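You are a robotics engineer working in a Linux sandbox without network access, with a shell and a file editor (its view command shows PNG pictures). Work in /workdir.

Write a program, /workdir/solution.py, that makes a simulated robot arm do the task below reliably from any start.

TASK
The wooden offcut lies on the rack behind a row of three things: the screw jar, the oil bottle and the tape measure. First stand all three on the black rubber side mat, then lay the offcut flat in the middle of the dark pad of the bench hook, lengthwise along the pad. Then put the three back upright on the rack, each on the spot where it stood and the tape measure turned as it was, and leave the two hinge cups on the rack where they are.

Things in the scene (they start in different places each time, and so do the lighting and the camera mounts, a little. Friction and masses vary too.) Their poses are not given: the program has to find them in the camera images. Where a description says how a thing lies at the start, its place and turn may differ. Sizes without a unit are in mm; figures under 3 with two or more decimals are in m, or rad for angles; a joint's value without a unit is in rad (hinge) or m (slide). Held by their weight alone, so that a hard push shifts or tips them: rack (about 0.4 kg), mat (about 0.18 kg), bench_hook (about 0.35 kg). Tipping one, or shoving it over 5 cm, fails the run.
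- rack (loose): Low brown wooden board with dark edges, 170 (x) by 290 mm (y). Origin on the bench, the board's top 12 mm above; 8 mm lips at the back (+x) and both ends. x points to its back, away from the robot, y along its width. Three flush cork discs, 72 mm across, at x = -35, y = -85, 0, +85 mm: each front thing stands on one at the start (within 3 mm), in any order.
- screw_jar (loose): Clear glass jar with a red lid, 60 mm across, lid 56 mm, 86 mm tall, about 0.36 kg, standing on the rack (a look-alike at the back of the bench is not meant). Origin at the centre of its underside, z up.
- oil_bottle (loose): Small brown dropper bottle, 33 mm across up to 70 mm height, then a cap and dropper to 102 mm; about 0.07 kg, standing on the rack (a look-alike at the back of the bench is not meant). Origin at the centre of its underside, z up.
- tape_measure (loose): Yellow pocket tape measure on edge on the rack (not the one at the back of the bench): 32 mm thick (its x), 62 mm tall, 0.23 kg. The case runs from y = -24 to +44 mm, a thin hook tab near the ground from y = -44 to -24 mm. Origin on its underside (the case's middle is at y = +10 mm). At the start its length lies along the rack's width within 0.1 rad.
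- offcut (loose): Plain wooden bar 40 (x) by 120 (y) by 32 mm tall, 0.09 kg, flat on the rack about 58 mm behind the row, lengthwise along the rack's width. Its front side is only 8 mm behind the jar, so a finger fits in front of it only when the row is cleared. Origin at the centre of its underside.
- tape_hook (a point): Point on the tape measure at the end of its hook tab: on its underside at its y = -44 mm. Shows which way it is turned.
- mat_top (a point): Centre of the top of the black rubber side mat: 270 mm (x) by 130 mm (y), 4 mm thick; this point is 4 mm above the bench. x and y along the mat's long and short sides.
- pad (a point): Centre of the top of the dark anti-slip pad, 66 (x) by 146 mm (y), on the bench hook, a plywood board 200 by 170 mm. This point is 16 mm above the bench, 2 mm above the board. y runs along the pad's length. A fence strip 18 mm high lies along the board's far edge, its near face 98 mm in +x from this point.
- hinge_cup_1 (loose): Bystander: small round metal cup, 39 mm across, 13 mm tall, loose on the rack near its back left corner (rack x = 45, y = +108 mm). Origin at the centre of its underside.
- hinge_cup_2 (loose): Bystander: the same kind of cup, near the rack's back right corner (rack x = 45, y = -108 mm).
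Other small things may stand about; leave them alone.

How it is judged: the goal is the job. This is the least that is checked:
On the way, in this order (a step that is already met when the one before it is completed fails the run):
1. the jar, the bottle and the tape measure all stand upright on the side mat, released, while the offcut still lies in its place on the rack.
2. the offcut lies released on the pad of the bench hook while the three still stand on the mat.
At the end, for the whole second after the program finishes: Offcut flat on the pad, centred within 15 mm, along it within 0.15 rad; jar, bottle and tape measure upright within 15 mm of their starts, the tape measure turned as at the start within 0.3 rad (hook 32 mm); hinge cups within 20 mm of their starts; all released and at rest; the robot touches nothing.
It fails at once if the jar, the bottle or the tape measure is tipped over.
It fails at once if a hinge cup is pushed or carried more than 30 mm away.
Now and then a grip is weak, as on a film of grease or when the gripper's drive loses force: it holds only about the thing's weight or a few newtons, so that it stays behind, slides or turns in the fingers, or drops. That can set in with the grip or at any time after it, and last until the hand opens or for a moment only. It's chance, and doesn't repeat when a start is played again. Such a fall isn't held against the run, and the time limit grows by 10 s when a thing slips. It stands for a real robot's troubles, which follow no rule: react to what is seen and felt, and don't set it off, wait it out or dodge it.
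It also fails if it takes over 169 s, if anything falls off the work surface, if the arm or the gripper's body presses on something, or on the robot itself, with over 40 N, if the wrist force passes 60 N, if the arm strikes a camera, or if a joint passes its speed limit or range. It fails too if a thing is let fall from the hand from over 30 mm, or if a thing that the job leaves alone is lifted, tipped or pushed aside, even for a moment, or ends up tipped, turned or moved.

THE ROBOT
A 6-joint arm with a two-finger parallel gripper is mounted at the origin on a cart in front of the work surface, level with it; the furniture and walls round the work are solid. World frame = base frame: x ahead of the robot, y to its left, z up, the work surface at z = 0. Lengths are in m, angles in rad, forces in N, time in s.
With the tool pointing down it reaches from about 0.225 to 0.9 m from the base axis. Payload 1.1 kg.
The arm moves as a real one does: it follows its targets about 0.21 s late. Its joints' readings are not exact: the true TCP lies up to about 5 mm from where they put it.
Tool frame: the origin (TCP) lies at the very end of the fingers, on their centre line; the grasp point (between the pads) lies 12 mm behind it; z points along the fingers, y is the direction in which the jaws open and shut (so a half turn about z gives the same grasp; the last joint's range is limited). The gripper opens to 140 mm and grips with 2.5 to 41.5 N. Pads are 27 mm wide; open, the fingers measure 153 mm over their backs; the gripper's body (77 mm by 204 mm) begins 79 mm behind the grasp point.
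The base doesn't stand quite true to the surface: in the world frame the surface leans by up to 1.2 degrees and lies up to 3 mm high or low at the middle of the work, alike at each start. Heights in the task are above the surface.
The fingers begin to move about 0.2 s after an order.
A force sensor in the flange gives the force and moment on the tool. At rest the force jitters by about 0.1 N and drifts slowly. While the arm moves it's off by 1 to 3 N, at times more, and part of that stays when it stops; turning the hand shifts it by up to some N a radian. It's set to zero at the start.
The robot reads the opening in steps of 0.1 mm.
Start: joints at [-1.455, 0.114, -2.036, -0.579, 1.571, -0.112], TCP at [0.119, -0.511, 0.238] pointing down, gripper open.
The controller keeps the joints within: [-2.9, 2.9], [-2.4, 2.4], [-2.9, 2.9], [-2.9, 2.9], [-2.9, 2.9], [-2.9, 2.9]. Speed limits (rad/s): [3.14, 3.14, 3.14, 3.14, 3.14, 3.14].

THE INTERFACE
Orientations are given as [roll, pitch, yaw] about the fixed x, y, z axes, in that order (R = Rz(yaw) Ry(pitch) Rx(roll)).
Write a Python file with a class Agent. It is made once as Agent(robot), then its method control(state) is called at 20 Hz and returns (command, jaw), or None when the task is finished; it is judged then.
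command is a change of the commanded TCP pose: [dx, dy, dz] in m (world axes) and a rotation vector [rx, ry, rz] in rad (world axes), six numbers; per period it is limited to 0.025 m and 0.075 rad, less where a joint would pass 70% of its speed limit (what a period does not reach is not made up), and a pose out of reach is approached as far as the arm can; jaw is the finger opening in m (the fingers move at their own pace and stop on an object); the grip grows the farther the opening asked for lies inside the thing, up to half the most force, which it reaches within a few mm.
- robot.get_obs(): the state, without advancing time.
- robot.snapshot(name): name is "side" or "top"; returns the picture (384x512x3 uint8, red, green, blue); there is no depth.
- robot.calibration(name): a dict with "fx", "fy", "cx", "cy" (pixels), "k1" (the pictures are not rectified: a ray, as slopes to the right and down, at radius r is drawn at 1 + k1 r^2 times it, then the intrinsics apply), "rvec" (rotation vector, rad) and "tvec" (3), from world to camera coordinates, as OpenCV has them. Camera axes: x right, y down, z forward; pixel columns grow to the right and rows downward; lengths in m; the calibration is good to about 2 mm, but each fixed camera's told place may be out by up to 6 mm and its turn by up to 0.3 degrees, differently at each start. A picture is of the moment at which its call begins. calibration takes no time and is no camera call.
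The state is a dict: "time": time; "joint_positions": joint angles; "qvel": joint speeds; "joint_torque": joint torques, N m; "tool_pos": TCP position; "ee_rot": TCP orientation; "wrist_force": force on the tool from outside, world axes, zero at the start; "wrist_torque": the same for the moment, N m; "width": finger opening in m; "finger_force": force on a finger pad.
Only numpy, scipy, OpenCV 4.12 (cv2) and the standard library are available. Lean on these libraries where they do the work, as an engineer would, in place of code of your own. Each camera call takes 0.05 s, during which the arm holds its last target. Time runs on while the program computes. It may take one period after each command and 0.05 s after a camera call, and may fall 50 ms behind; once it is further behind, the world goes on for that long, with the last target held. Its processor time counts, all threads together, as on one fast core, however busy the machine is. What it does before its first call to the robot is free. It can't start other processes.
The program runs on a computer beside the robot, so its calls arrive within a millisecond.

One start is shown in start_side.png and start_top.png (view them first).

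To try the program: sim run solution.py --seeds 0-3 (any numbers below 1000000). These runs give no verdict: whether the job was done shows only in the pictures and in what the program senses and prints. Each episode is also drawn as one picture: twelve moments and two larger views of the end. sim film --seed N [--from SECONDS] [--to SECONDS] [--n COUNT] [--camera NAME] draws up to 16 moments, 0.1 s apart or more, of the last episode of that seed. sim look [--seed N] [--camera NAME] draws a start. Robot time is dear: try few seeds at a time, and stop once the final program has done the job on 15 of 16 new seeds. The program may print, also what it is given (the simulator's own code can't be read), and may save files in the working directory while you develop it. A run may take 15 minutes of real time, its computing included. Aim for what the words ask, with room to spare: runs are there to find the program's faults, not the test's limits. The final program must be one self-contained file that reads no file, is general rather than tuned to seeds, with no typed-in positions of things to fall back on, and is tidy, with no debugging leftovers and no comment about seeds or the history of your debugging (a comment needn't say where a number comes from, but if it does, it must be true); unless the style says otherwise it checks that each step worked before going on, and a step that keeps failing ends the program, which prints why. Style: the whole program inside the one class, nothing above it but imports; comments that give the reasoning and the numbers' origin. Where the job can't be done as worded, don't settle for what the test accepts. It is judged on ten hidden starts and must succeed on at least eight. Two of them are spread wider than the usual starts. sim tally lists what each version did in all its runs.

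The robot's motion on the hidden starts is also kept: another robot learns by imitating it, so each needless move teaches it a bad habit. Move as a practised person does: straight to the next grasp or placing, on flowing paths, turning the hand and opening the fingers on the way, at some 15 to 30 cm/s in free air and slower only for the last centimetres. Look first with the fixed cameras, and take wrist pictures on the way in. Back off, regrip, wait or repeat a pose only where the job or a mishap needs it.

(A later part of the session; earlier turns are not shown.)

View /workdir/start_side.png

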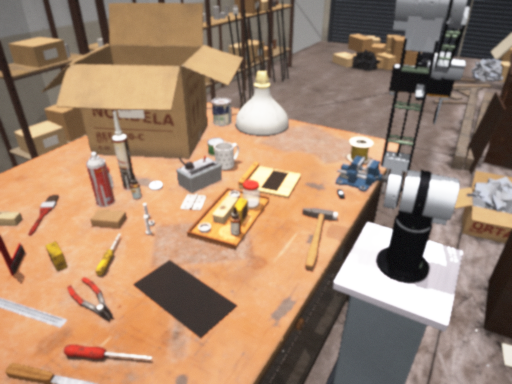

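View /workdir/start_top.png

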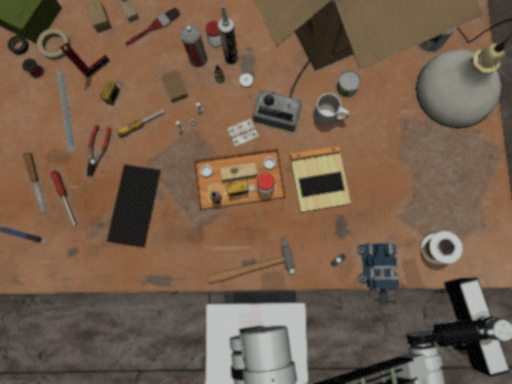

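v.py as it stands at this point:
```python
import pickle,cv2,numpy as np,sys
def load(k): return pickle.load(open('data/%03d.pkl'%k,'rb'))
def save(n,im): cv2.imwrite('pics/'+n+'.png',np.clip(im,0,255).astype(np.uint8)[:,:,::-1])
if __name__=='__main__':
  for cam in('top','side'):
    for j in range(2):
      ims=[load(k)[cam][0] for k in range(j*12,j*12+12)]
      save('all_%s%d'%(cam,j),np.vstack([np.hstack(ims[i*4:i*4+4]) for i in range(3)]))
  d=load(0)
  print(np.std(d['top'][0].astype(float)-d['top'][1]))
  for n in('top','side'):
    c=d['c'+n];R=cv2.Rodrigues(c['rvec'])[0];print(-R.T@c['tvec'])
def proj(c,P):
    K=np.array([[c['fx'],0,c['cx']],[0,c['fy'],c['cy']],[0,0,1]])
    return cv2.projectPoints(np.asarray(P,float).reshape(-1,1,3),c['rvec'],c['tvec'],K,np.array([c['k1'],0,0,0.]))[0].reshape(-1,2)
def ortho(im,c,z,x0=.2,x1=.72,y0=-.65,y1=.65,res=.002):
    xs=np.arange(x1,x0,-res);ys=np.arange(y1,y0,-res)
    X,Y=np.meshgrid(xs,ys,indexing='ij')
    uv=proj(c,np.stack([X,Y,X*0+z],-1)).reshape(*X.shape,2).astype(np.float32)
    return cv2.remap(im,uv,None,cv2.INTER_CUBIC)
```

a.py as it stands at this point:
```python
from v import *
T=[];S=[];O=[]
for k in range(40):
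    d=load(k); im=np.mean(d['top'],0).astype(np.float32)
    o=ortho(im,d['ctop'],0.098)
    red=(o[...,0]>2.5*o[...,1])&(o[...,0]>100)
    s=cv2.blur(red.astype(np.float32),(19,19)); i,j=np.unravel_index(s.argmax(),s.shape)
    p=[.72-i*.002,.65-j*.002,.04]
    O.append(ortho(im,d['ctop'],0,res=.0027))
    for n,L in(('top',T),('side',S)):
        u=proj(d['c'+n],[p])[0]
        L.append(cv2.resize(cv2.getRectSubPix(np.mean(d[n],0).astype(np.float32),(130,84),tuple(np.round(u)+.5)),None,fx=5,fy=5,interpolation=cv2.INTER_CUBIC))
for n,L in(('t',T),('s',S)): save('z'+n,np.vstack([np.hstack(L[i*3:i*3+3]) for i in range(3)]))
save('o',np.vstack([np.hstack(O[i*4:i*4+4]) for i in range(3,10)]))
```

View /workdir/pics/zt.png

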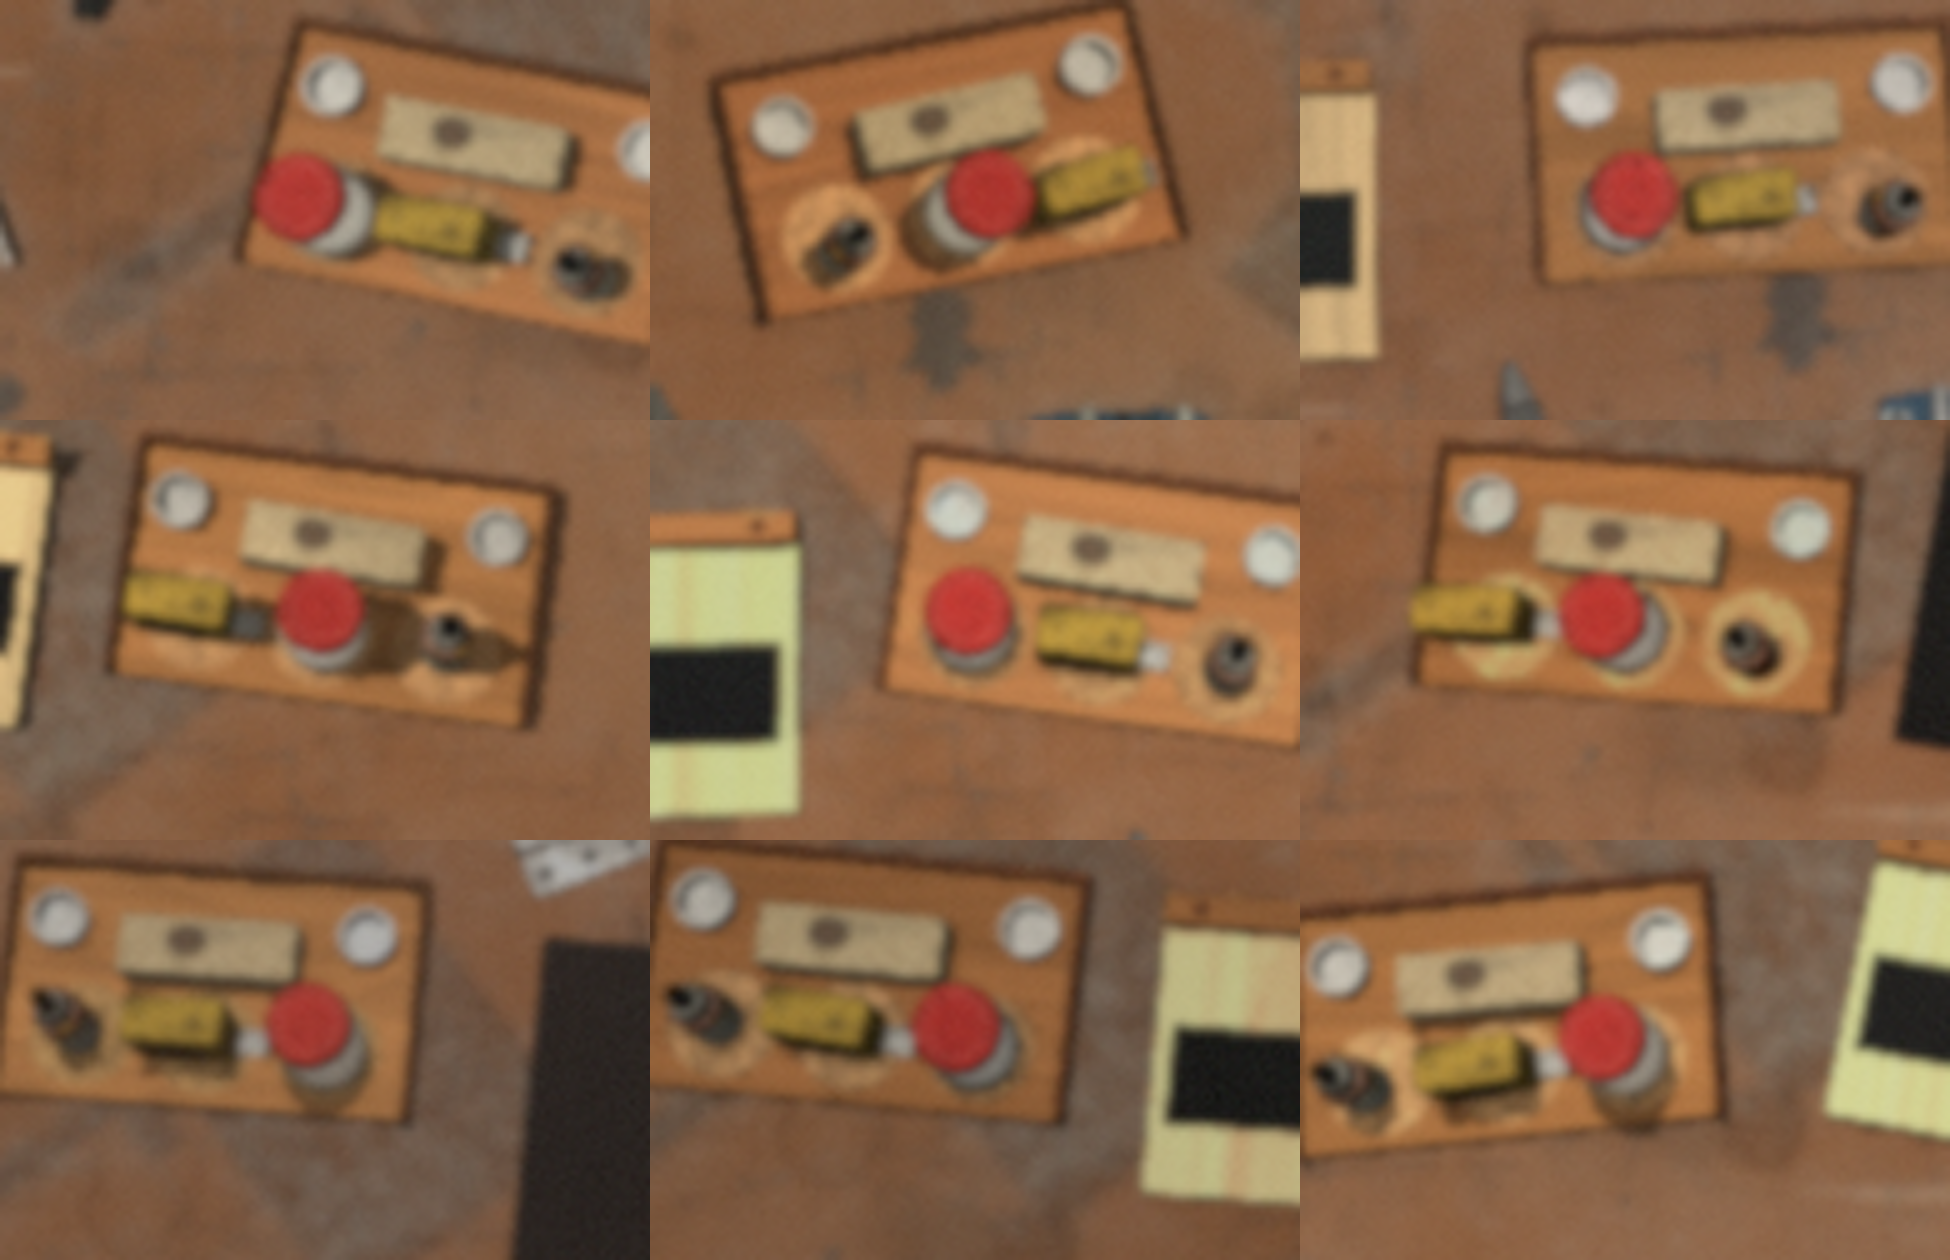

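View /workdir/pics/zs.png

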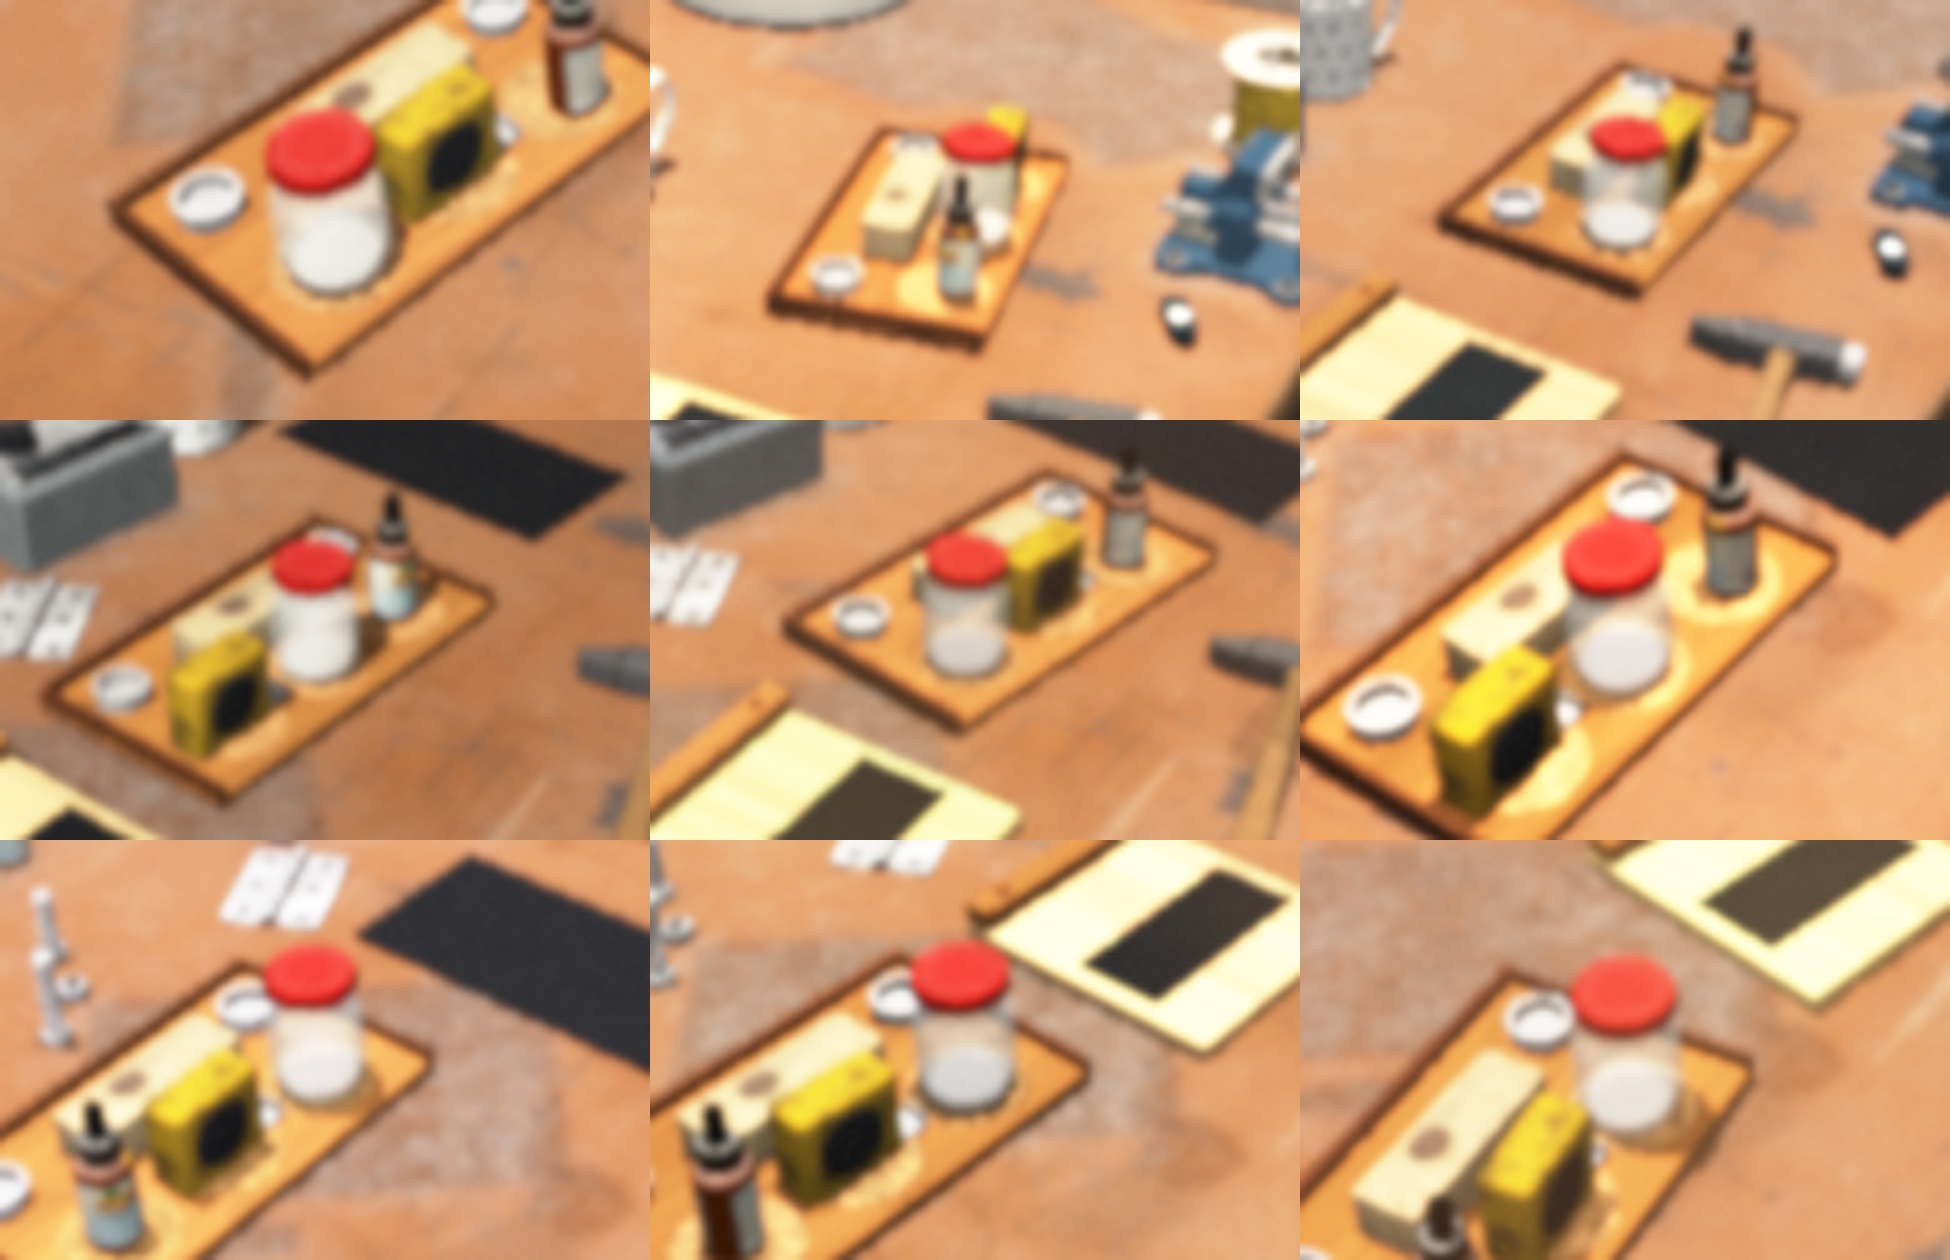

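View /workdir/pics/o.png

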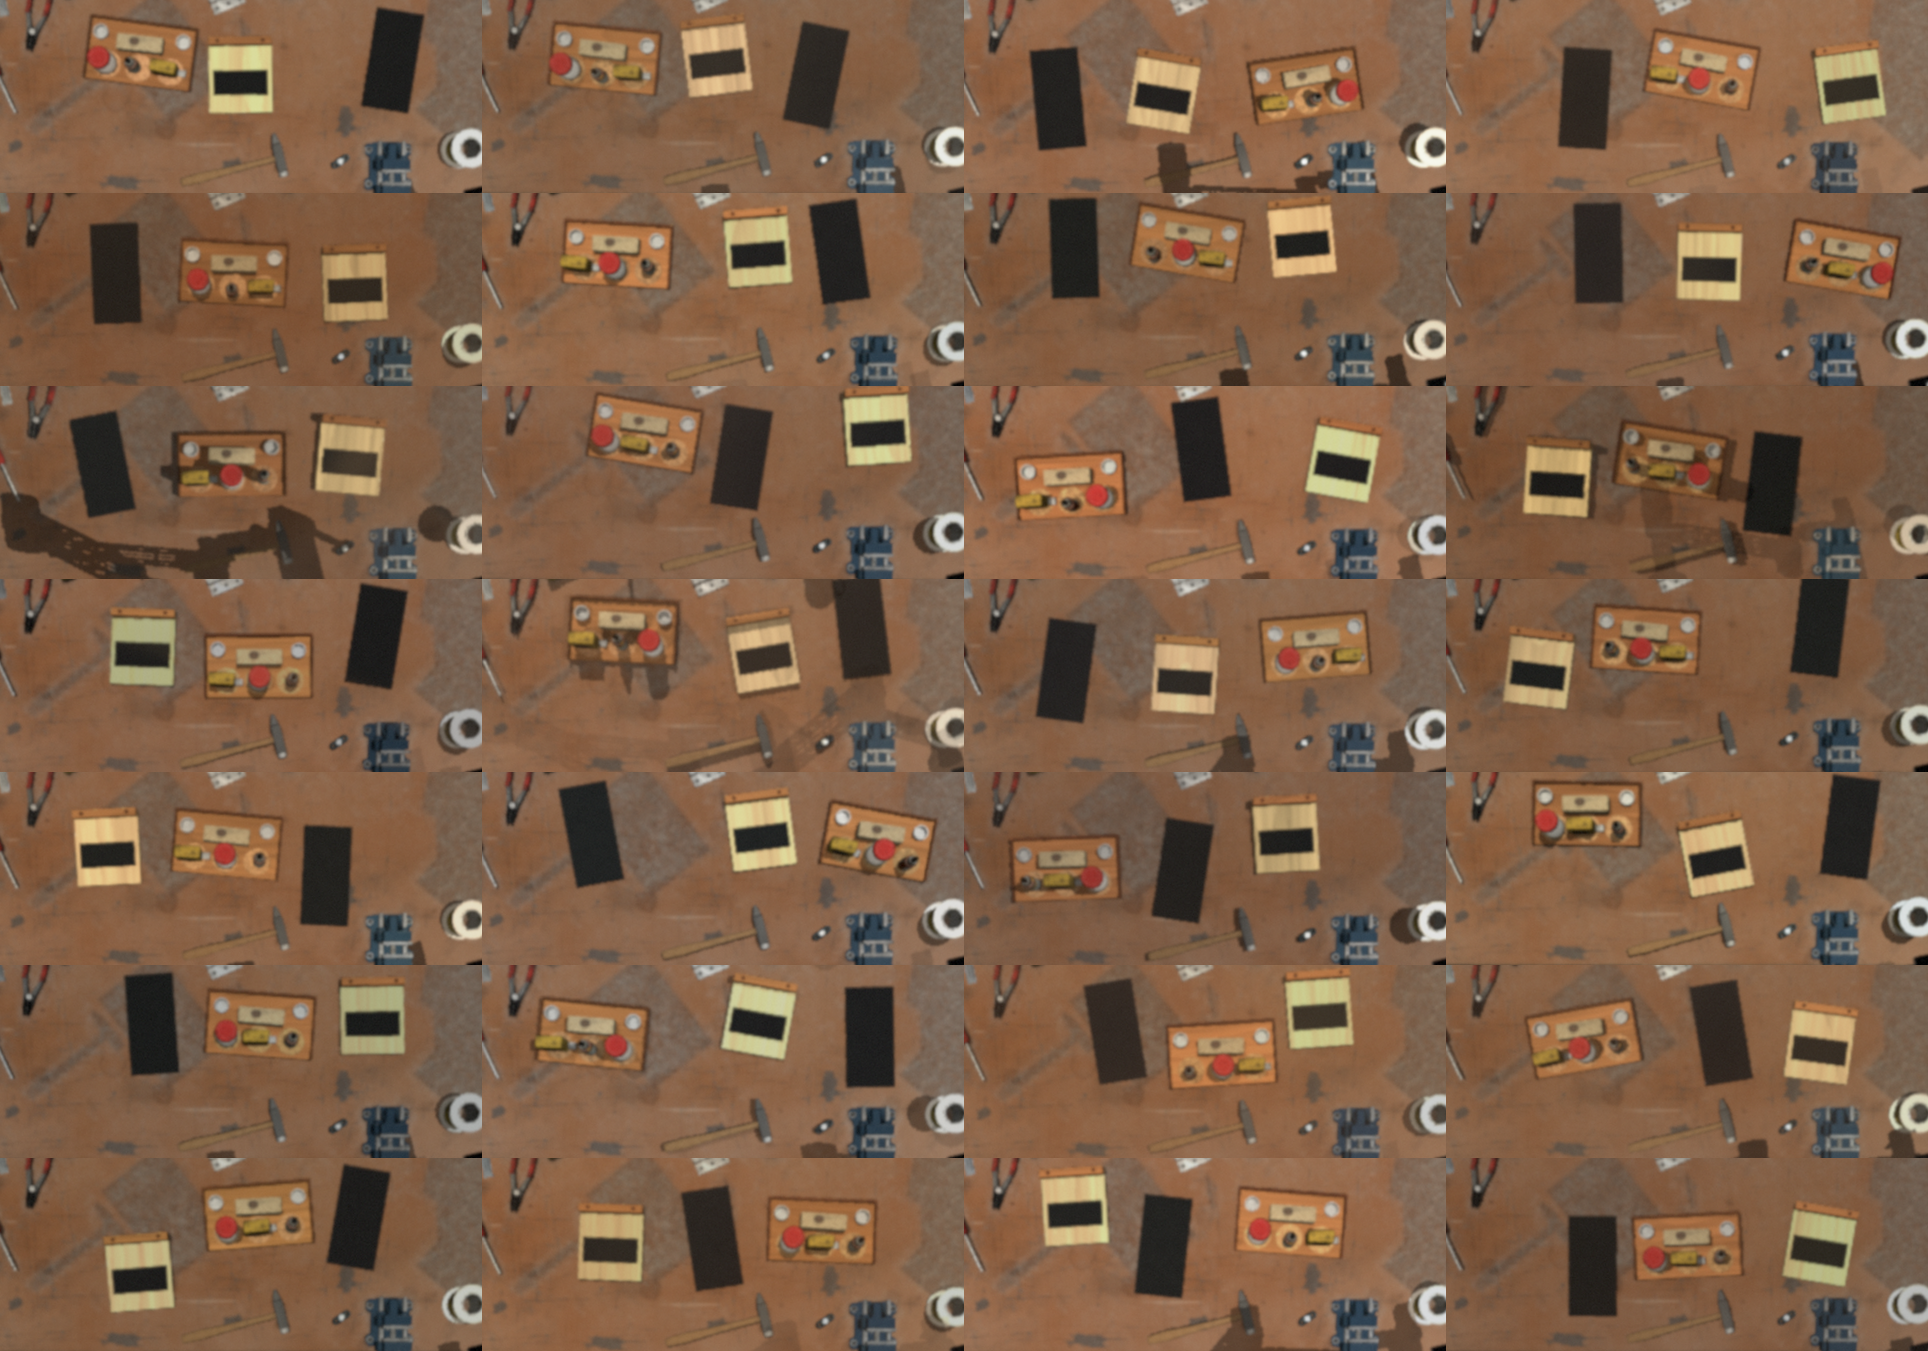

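```bash
cd /workdir; cat > exp1.py <<'E'
import numpy as np, cv2, pickle
from scipy.spatial.transform import Rotation as Ro
class Agent:
    def __init__(s, robot):
        s.r=robot; s.g=None; s.log=[]; s.pics=[]; s.jaw=.14
    def control(s, st):
        s.st=st
        if s.g is None:
            s.p=st['tool_pos'].copy(); s.R=Ro.from_euler('xyz',st['ee_rot']); s.g=s.main()
        s.log.append((dict(st),s.p.copy(),s.jaw))
        try: return next(s.g)
        except StopIteration:
            pickle.dump((s.log,s.pics,{n:s.r.calibration(n) for n in('top','side')}),open('/workdir/exp1.pk','wb'))
    def to(s,p,R):
        d=np.r_[p-s.p,(R*s.R.inv()).as_rotvec()]; s.p=p.copy(); s.R=R
        return d,s.jaw
    def move(s,p,yaw,T):
        p0=s.p.copy();R0=s.R;rv=(Ro.from_euler('xyz',[np.pi,0,yaw])*R0.inv()).as_rotvec();n=int(T*20)
        for i in range(1,n+1):
            u=i/n;u=u*u*(3-2*u)
            yield s.to(p0+(np.array(p)-p0)*u,Ro.from_rotvec(rv*u)*R0)
    def wait(s,T):
        for i in range(int(T*20)): yield np.zeros(6),s.jaw
    def pic(s): s.pics.append((dict(s.st),s.r.snapshot('top'),s.r.snapshot('side')))
    def touch(s):
        f0=s.st['wrist_force'][2]
        while s.st['wrist_force'][2]-f0<3 and s.p[2]>-.02: yield s.to(s.p-[0,0,.0006],s.R)
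        print('touch',s.st['time'],s.st['tool_pos'],s.p)
    def main(s):
        Y=-np.pi/2
        s.pic()
        yield from s.move([.40,-.25,.2],Y,2); yield from s.wait(1); s.pic()
        s.jaw=.08
        yield from s.move([.48,-.25,.06],Y,1); yield from s.wait(1); s.pic()
        s.jaw=0.0
        yield from s.move([.48,-.25,.11],Y,.7); yield from s.wait(1); s.pic()
        for x,y in((.42,-.42),(.62,-.42),(.63,-.05),(.6,.45),(.36,.45),(.33,.1)):
            yield from s.move([s.p[0],s.p[1],.15],Y,.8)
            yield from s.move([x,y,.15],Y,1+np.hypot(x-s.p[0],y-s.p[1])/.3)
            yield from s.move([x,y,.02],Y,1); yield from s.wait(.5)
            yield from s.touch()
        s.jaw=.08
        yield from s.move([.33,.1,.14],Y,1); yield from s.wait(1); s.pic()
        yield from s.move([.42,.3,.14],0,2); yield from s.wait(1); s.pic()
        yield from s.move([.42,.3,.14],Y,2); yield from s.wait(1); s.pic()
E
sim run exp1.py --seeds 0; ls pics
cat >> v.py <<'E'
def plot(name,t,series,W=1900,H=200):
    out=[]
    for lab,y in series:
        y=np.asarray(y,float).reshape(len(t),-1);im=np.full((H,W,3),255,np.uint8);lo,hi=np.nanmin(y),np.nanmax(y)+1e-9
        X=lambda a:(a-t[0])/(t[-1]-t[0])*(W-1)
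        for s in range(int(t[0])+1,int(t[-1])+1):
            cv2.line(im,(int(X(s)),0),(int(X(s)),H),(225,225,225));cv2.putText(im,str(s),(int(X(s)),H-3),0,.35,(0,0,0))
        z=int(H-10-(0-lo)/(hi-lo)*(H-20));cv2.line(im,(0,z),(W,z),(180,180,180))
        for j in range(y.shape[1]):
            cv2.polylines(im,[np.c_[X(np.array(t)),H-10-(y[:,j]-lo)/(hi-lo)*(H-20)].astype(np.int32)],False,[(220,0,0),(0,160,0),(0,0,255),(0,0,0)][j%4],1,cv2.LINE_AA)
        cv2.putText(im,'%s %.4g..%.4g'%(lab,lo,hi),(5,14),0,.5,(0,0,0));im[-1]=0;out.append(im)
    save(name,np.vstack(out))
E
cat > a.py <<'E'
from v import *
log,pics,cal=pickle.load(open('exp1.pk','rb'))
g=lambda k:np.array([l[0][k] for l in log]);t=g('time');c=np.array([l[1] for l in log])
plot('p',t,[('pos',g('tool_pos')),('err',np.clip(c-g('tool_pos'),-.003,.003)),('F',np.clip(g('wrist_force'),-6,6)),('T',g('wrist_torque')),('w',np.c_[g('width'),[l[2] for l in log]]),('ff',g('finger_force'))])
L=[]
for st,a,b in pics[1:]:
  for n,im in(('top',a),('side',b)):
    u=proj(cal[n],[st['tool_pos']+[0,0,.1]])[0];u0=proj(cal[n],[st['tool_pos']])[0]
    z=cv2.resize(cv2.getRectSubPix(im,(160,160),tuple(np.round(u)+.5)),None,fx=3,fy=3,interpolation=cv2.INTER_CUBIC)
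    cv2.circle(z,tuple(((u0-np.round(u)-.5)*3+239.5).astype(int)),2,(0,255,0),-1);L.append(z)
save('g',np.vstack([np.hstack(L[i*4:i*4+4]) for i in range(3)]))
for i in range(0,55,2):print(t[i].round(2),c[i].round(4),g('tool_pos')[i].round(4))
E
python3 a.py
```

View /workdir/pics/g.png

View /workdir/pics/p.png

```text
seed 0: ran (54.8 s)
  peaks (forces smoothed over 0.04 s; joint_speed as a share of its limit): {'wrist_N': 31.48, 'joint_speed': 0.37}
  printed:
    touch 13.15 [ 0.41987947 -0.42048706 -0.00257634] [ 0.42   -0.42   -0.0058]
    touch 19.2 [ 0.61994374 -0.42053992 -0.00177388] [ 0.62   -0.42   -0.0052]
    touch 25.7 [ 6.29869906e-01 -5.07007920e-02 -6.01743092e-04] [ 0.63  -0.05  -0.004]
    touch 32.6 [5.99930496e-01 4.49229644e-01 1.47659788e-05] [ 0.6     0.45   -0.0034]
    touch 38.7 [ 0.3598631   0.44907147 -0.00092664] [ 0.36   0.45  -0.004]
    touch 45.2 [ 0.32969028  0.09919586 -0.00109359] [ 0.33    0.1    -0.0046]
seed 0 drawn, picture: /workdir/pics/film_41_0.png
1 run
all_side0.png
all_side1.png
all_top0.png
all_top1.png
film_41_0.png
o.png
zs.png
zt.png
0.0 [ 0.1185 -0.5107  0.2377] [ 0.1185 -0.5107  0.2377]
0.2 [ 0.1205 -0.5088  0.2374] [ 0.1185 -0.5107  0.2377]
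0.3 [ 0.1264 -0.5034  0.2367] [ 0.119  -0.5104  0.238 ]
0.4 [ 0.1356 -0.4948  0.2354] [ 0.1222 -0.5078  0.2379]
0.5 [ 0.1478 -0.4835  0.2338] [ 0.1285 -0.502   0.237 ]
0.6 [ 0.1625 -0.4699  0.2318] [ 0.138  -0.4934  0.2358]
0.7 [ 0.1793 -0.4544  0.2296] [ 0.1503 -0.4823  0.2343]
0.8 [ 0.1978 -0.4372  0.2271] [ 0.1649 -0.4691  0.2324]
0.9 [ 0.2176 -0.4189  0.2244] [ 0.1816 -0.4538  0.2303]
1.0 [ 0.2382 -0.3998  0.2217] [ 0.2    -0.4371  0.2279]
1.1 [ 0.2592 -0.3803  0.2189] [ 0.2196 -0.4191  0.2253]
1.2 [ 0.2803 -0.3608  0.216 ] [ 0.24   -0.4003  0.2226]
1.3 [ 0.3009 -0.3418  0.2133] [ 0.2607 -0.3812  0.2198]
1.4 [ 0.3207 -0.3234  0.2106] [ 0.2814 -0.362   0.217 ]
1.5 [ 0.3392 -0.3063  0.2081] [ 0.3016 -0.3432  0.2147]
1.6 [ 0.356  -0.2907  0.2059] [ 0.321  -0.3252  0.2125]
1.7 [ 0.3707 -0.2771  0.2039] [ 0.3391 -0.3082  0.2101]
1.8 [ 0.3829 -0.2658  0.2023] [ 0.3549 -0.2921  0.207 ]
1.9 [ 0.3921 -0.2573  0.2011] [ 0.3689 -0.2785  0.2048]
2.0 [ 0.398  -0.2519  0.2003] [ 0.3806 -0.2673  0.2032]
2.1 [ 0.4  -0.25  0.2 ] [ 0.3894 -0.2589  0.2019]
2.2 [ 0.4  -0.25  0.2 ] [ 0.3951 -0.254   0.2012]
2.3 [ 0.4  -0.25  0.2 ] [ 0.3979 -0.252   0.201 ]
2.4 [ 0.4  -0.25  0.2 ] [ 0.399  -0.2513  0.2009]
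2.5 [ 0.4  -0.25  0.2 ] [ 0.3995 -0.2511  0.2008]
2.6 [ 0.4  -0.25  0.2 ] [ 0.3997 -0.251   0.2008]
2.7 [ 0.4  -0.25  0.2 ] [ 0.3999 -0.2509  0.2008]
2.8 [ 0.4  -0.25  0.2 ] [ 0.4    -0.2509  0.2008]
```

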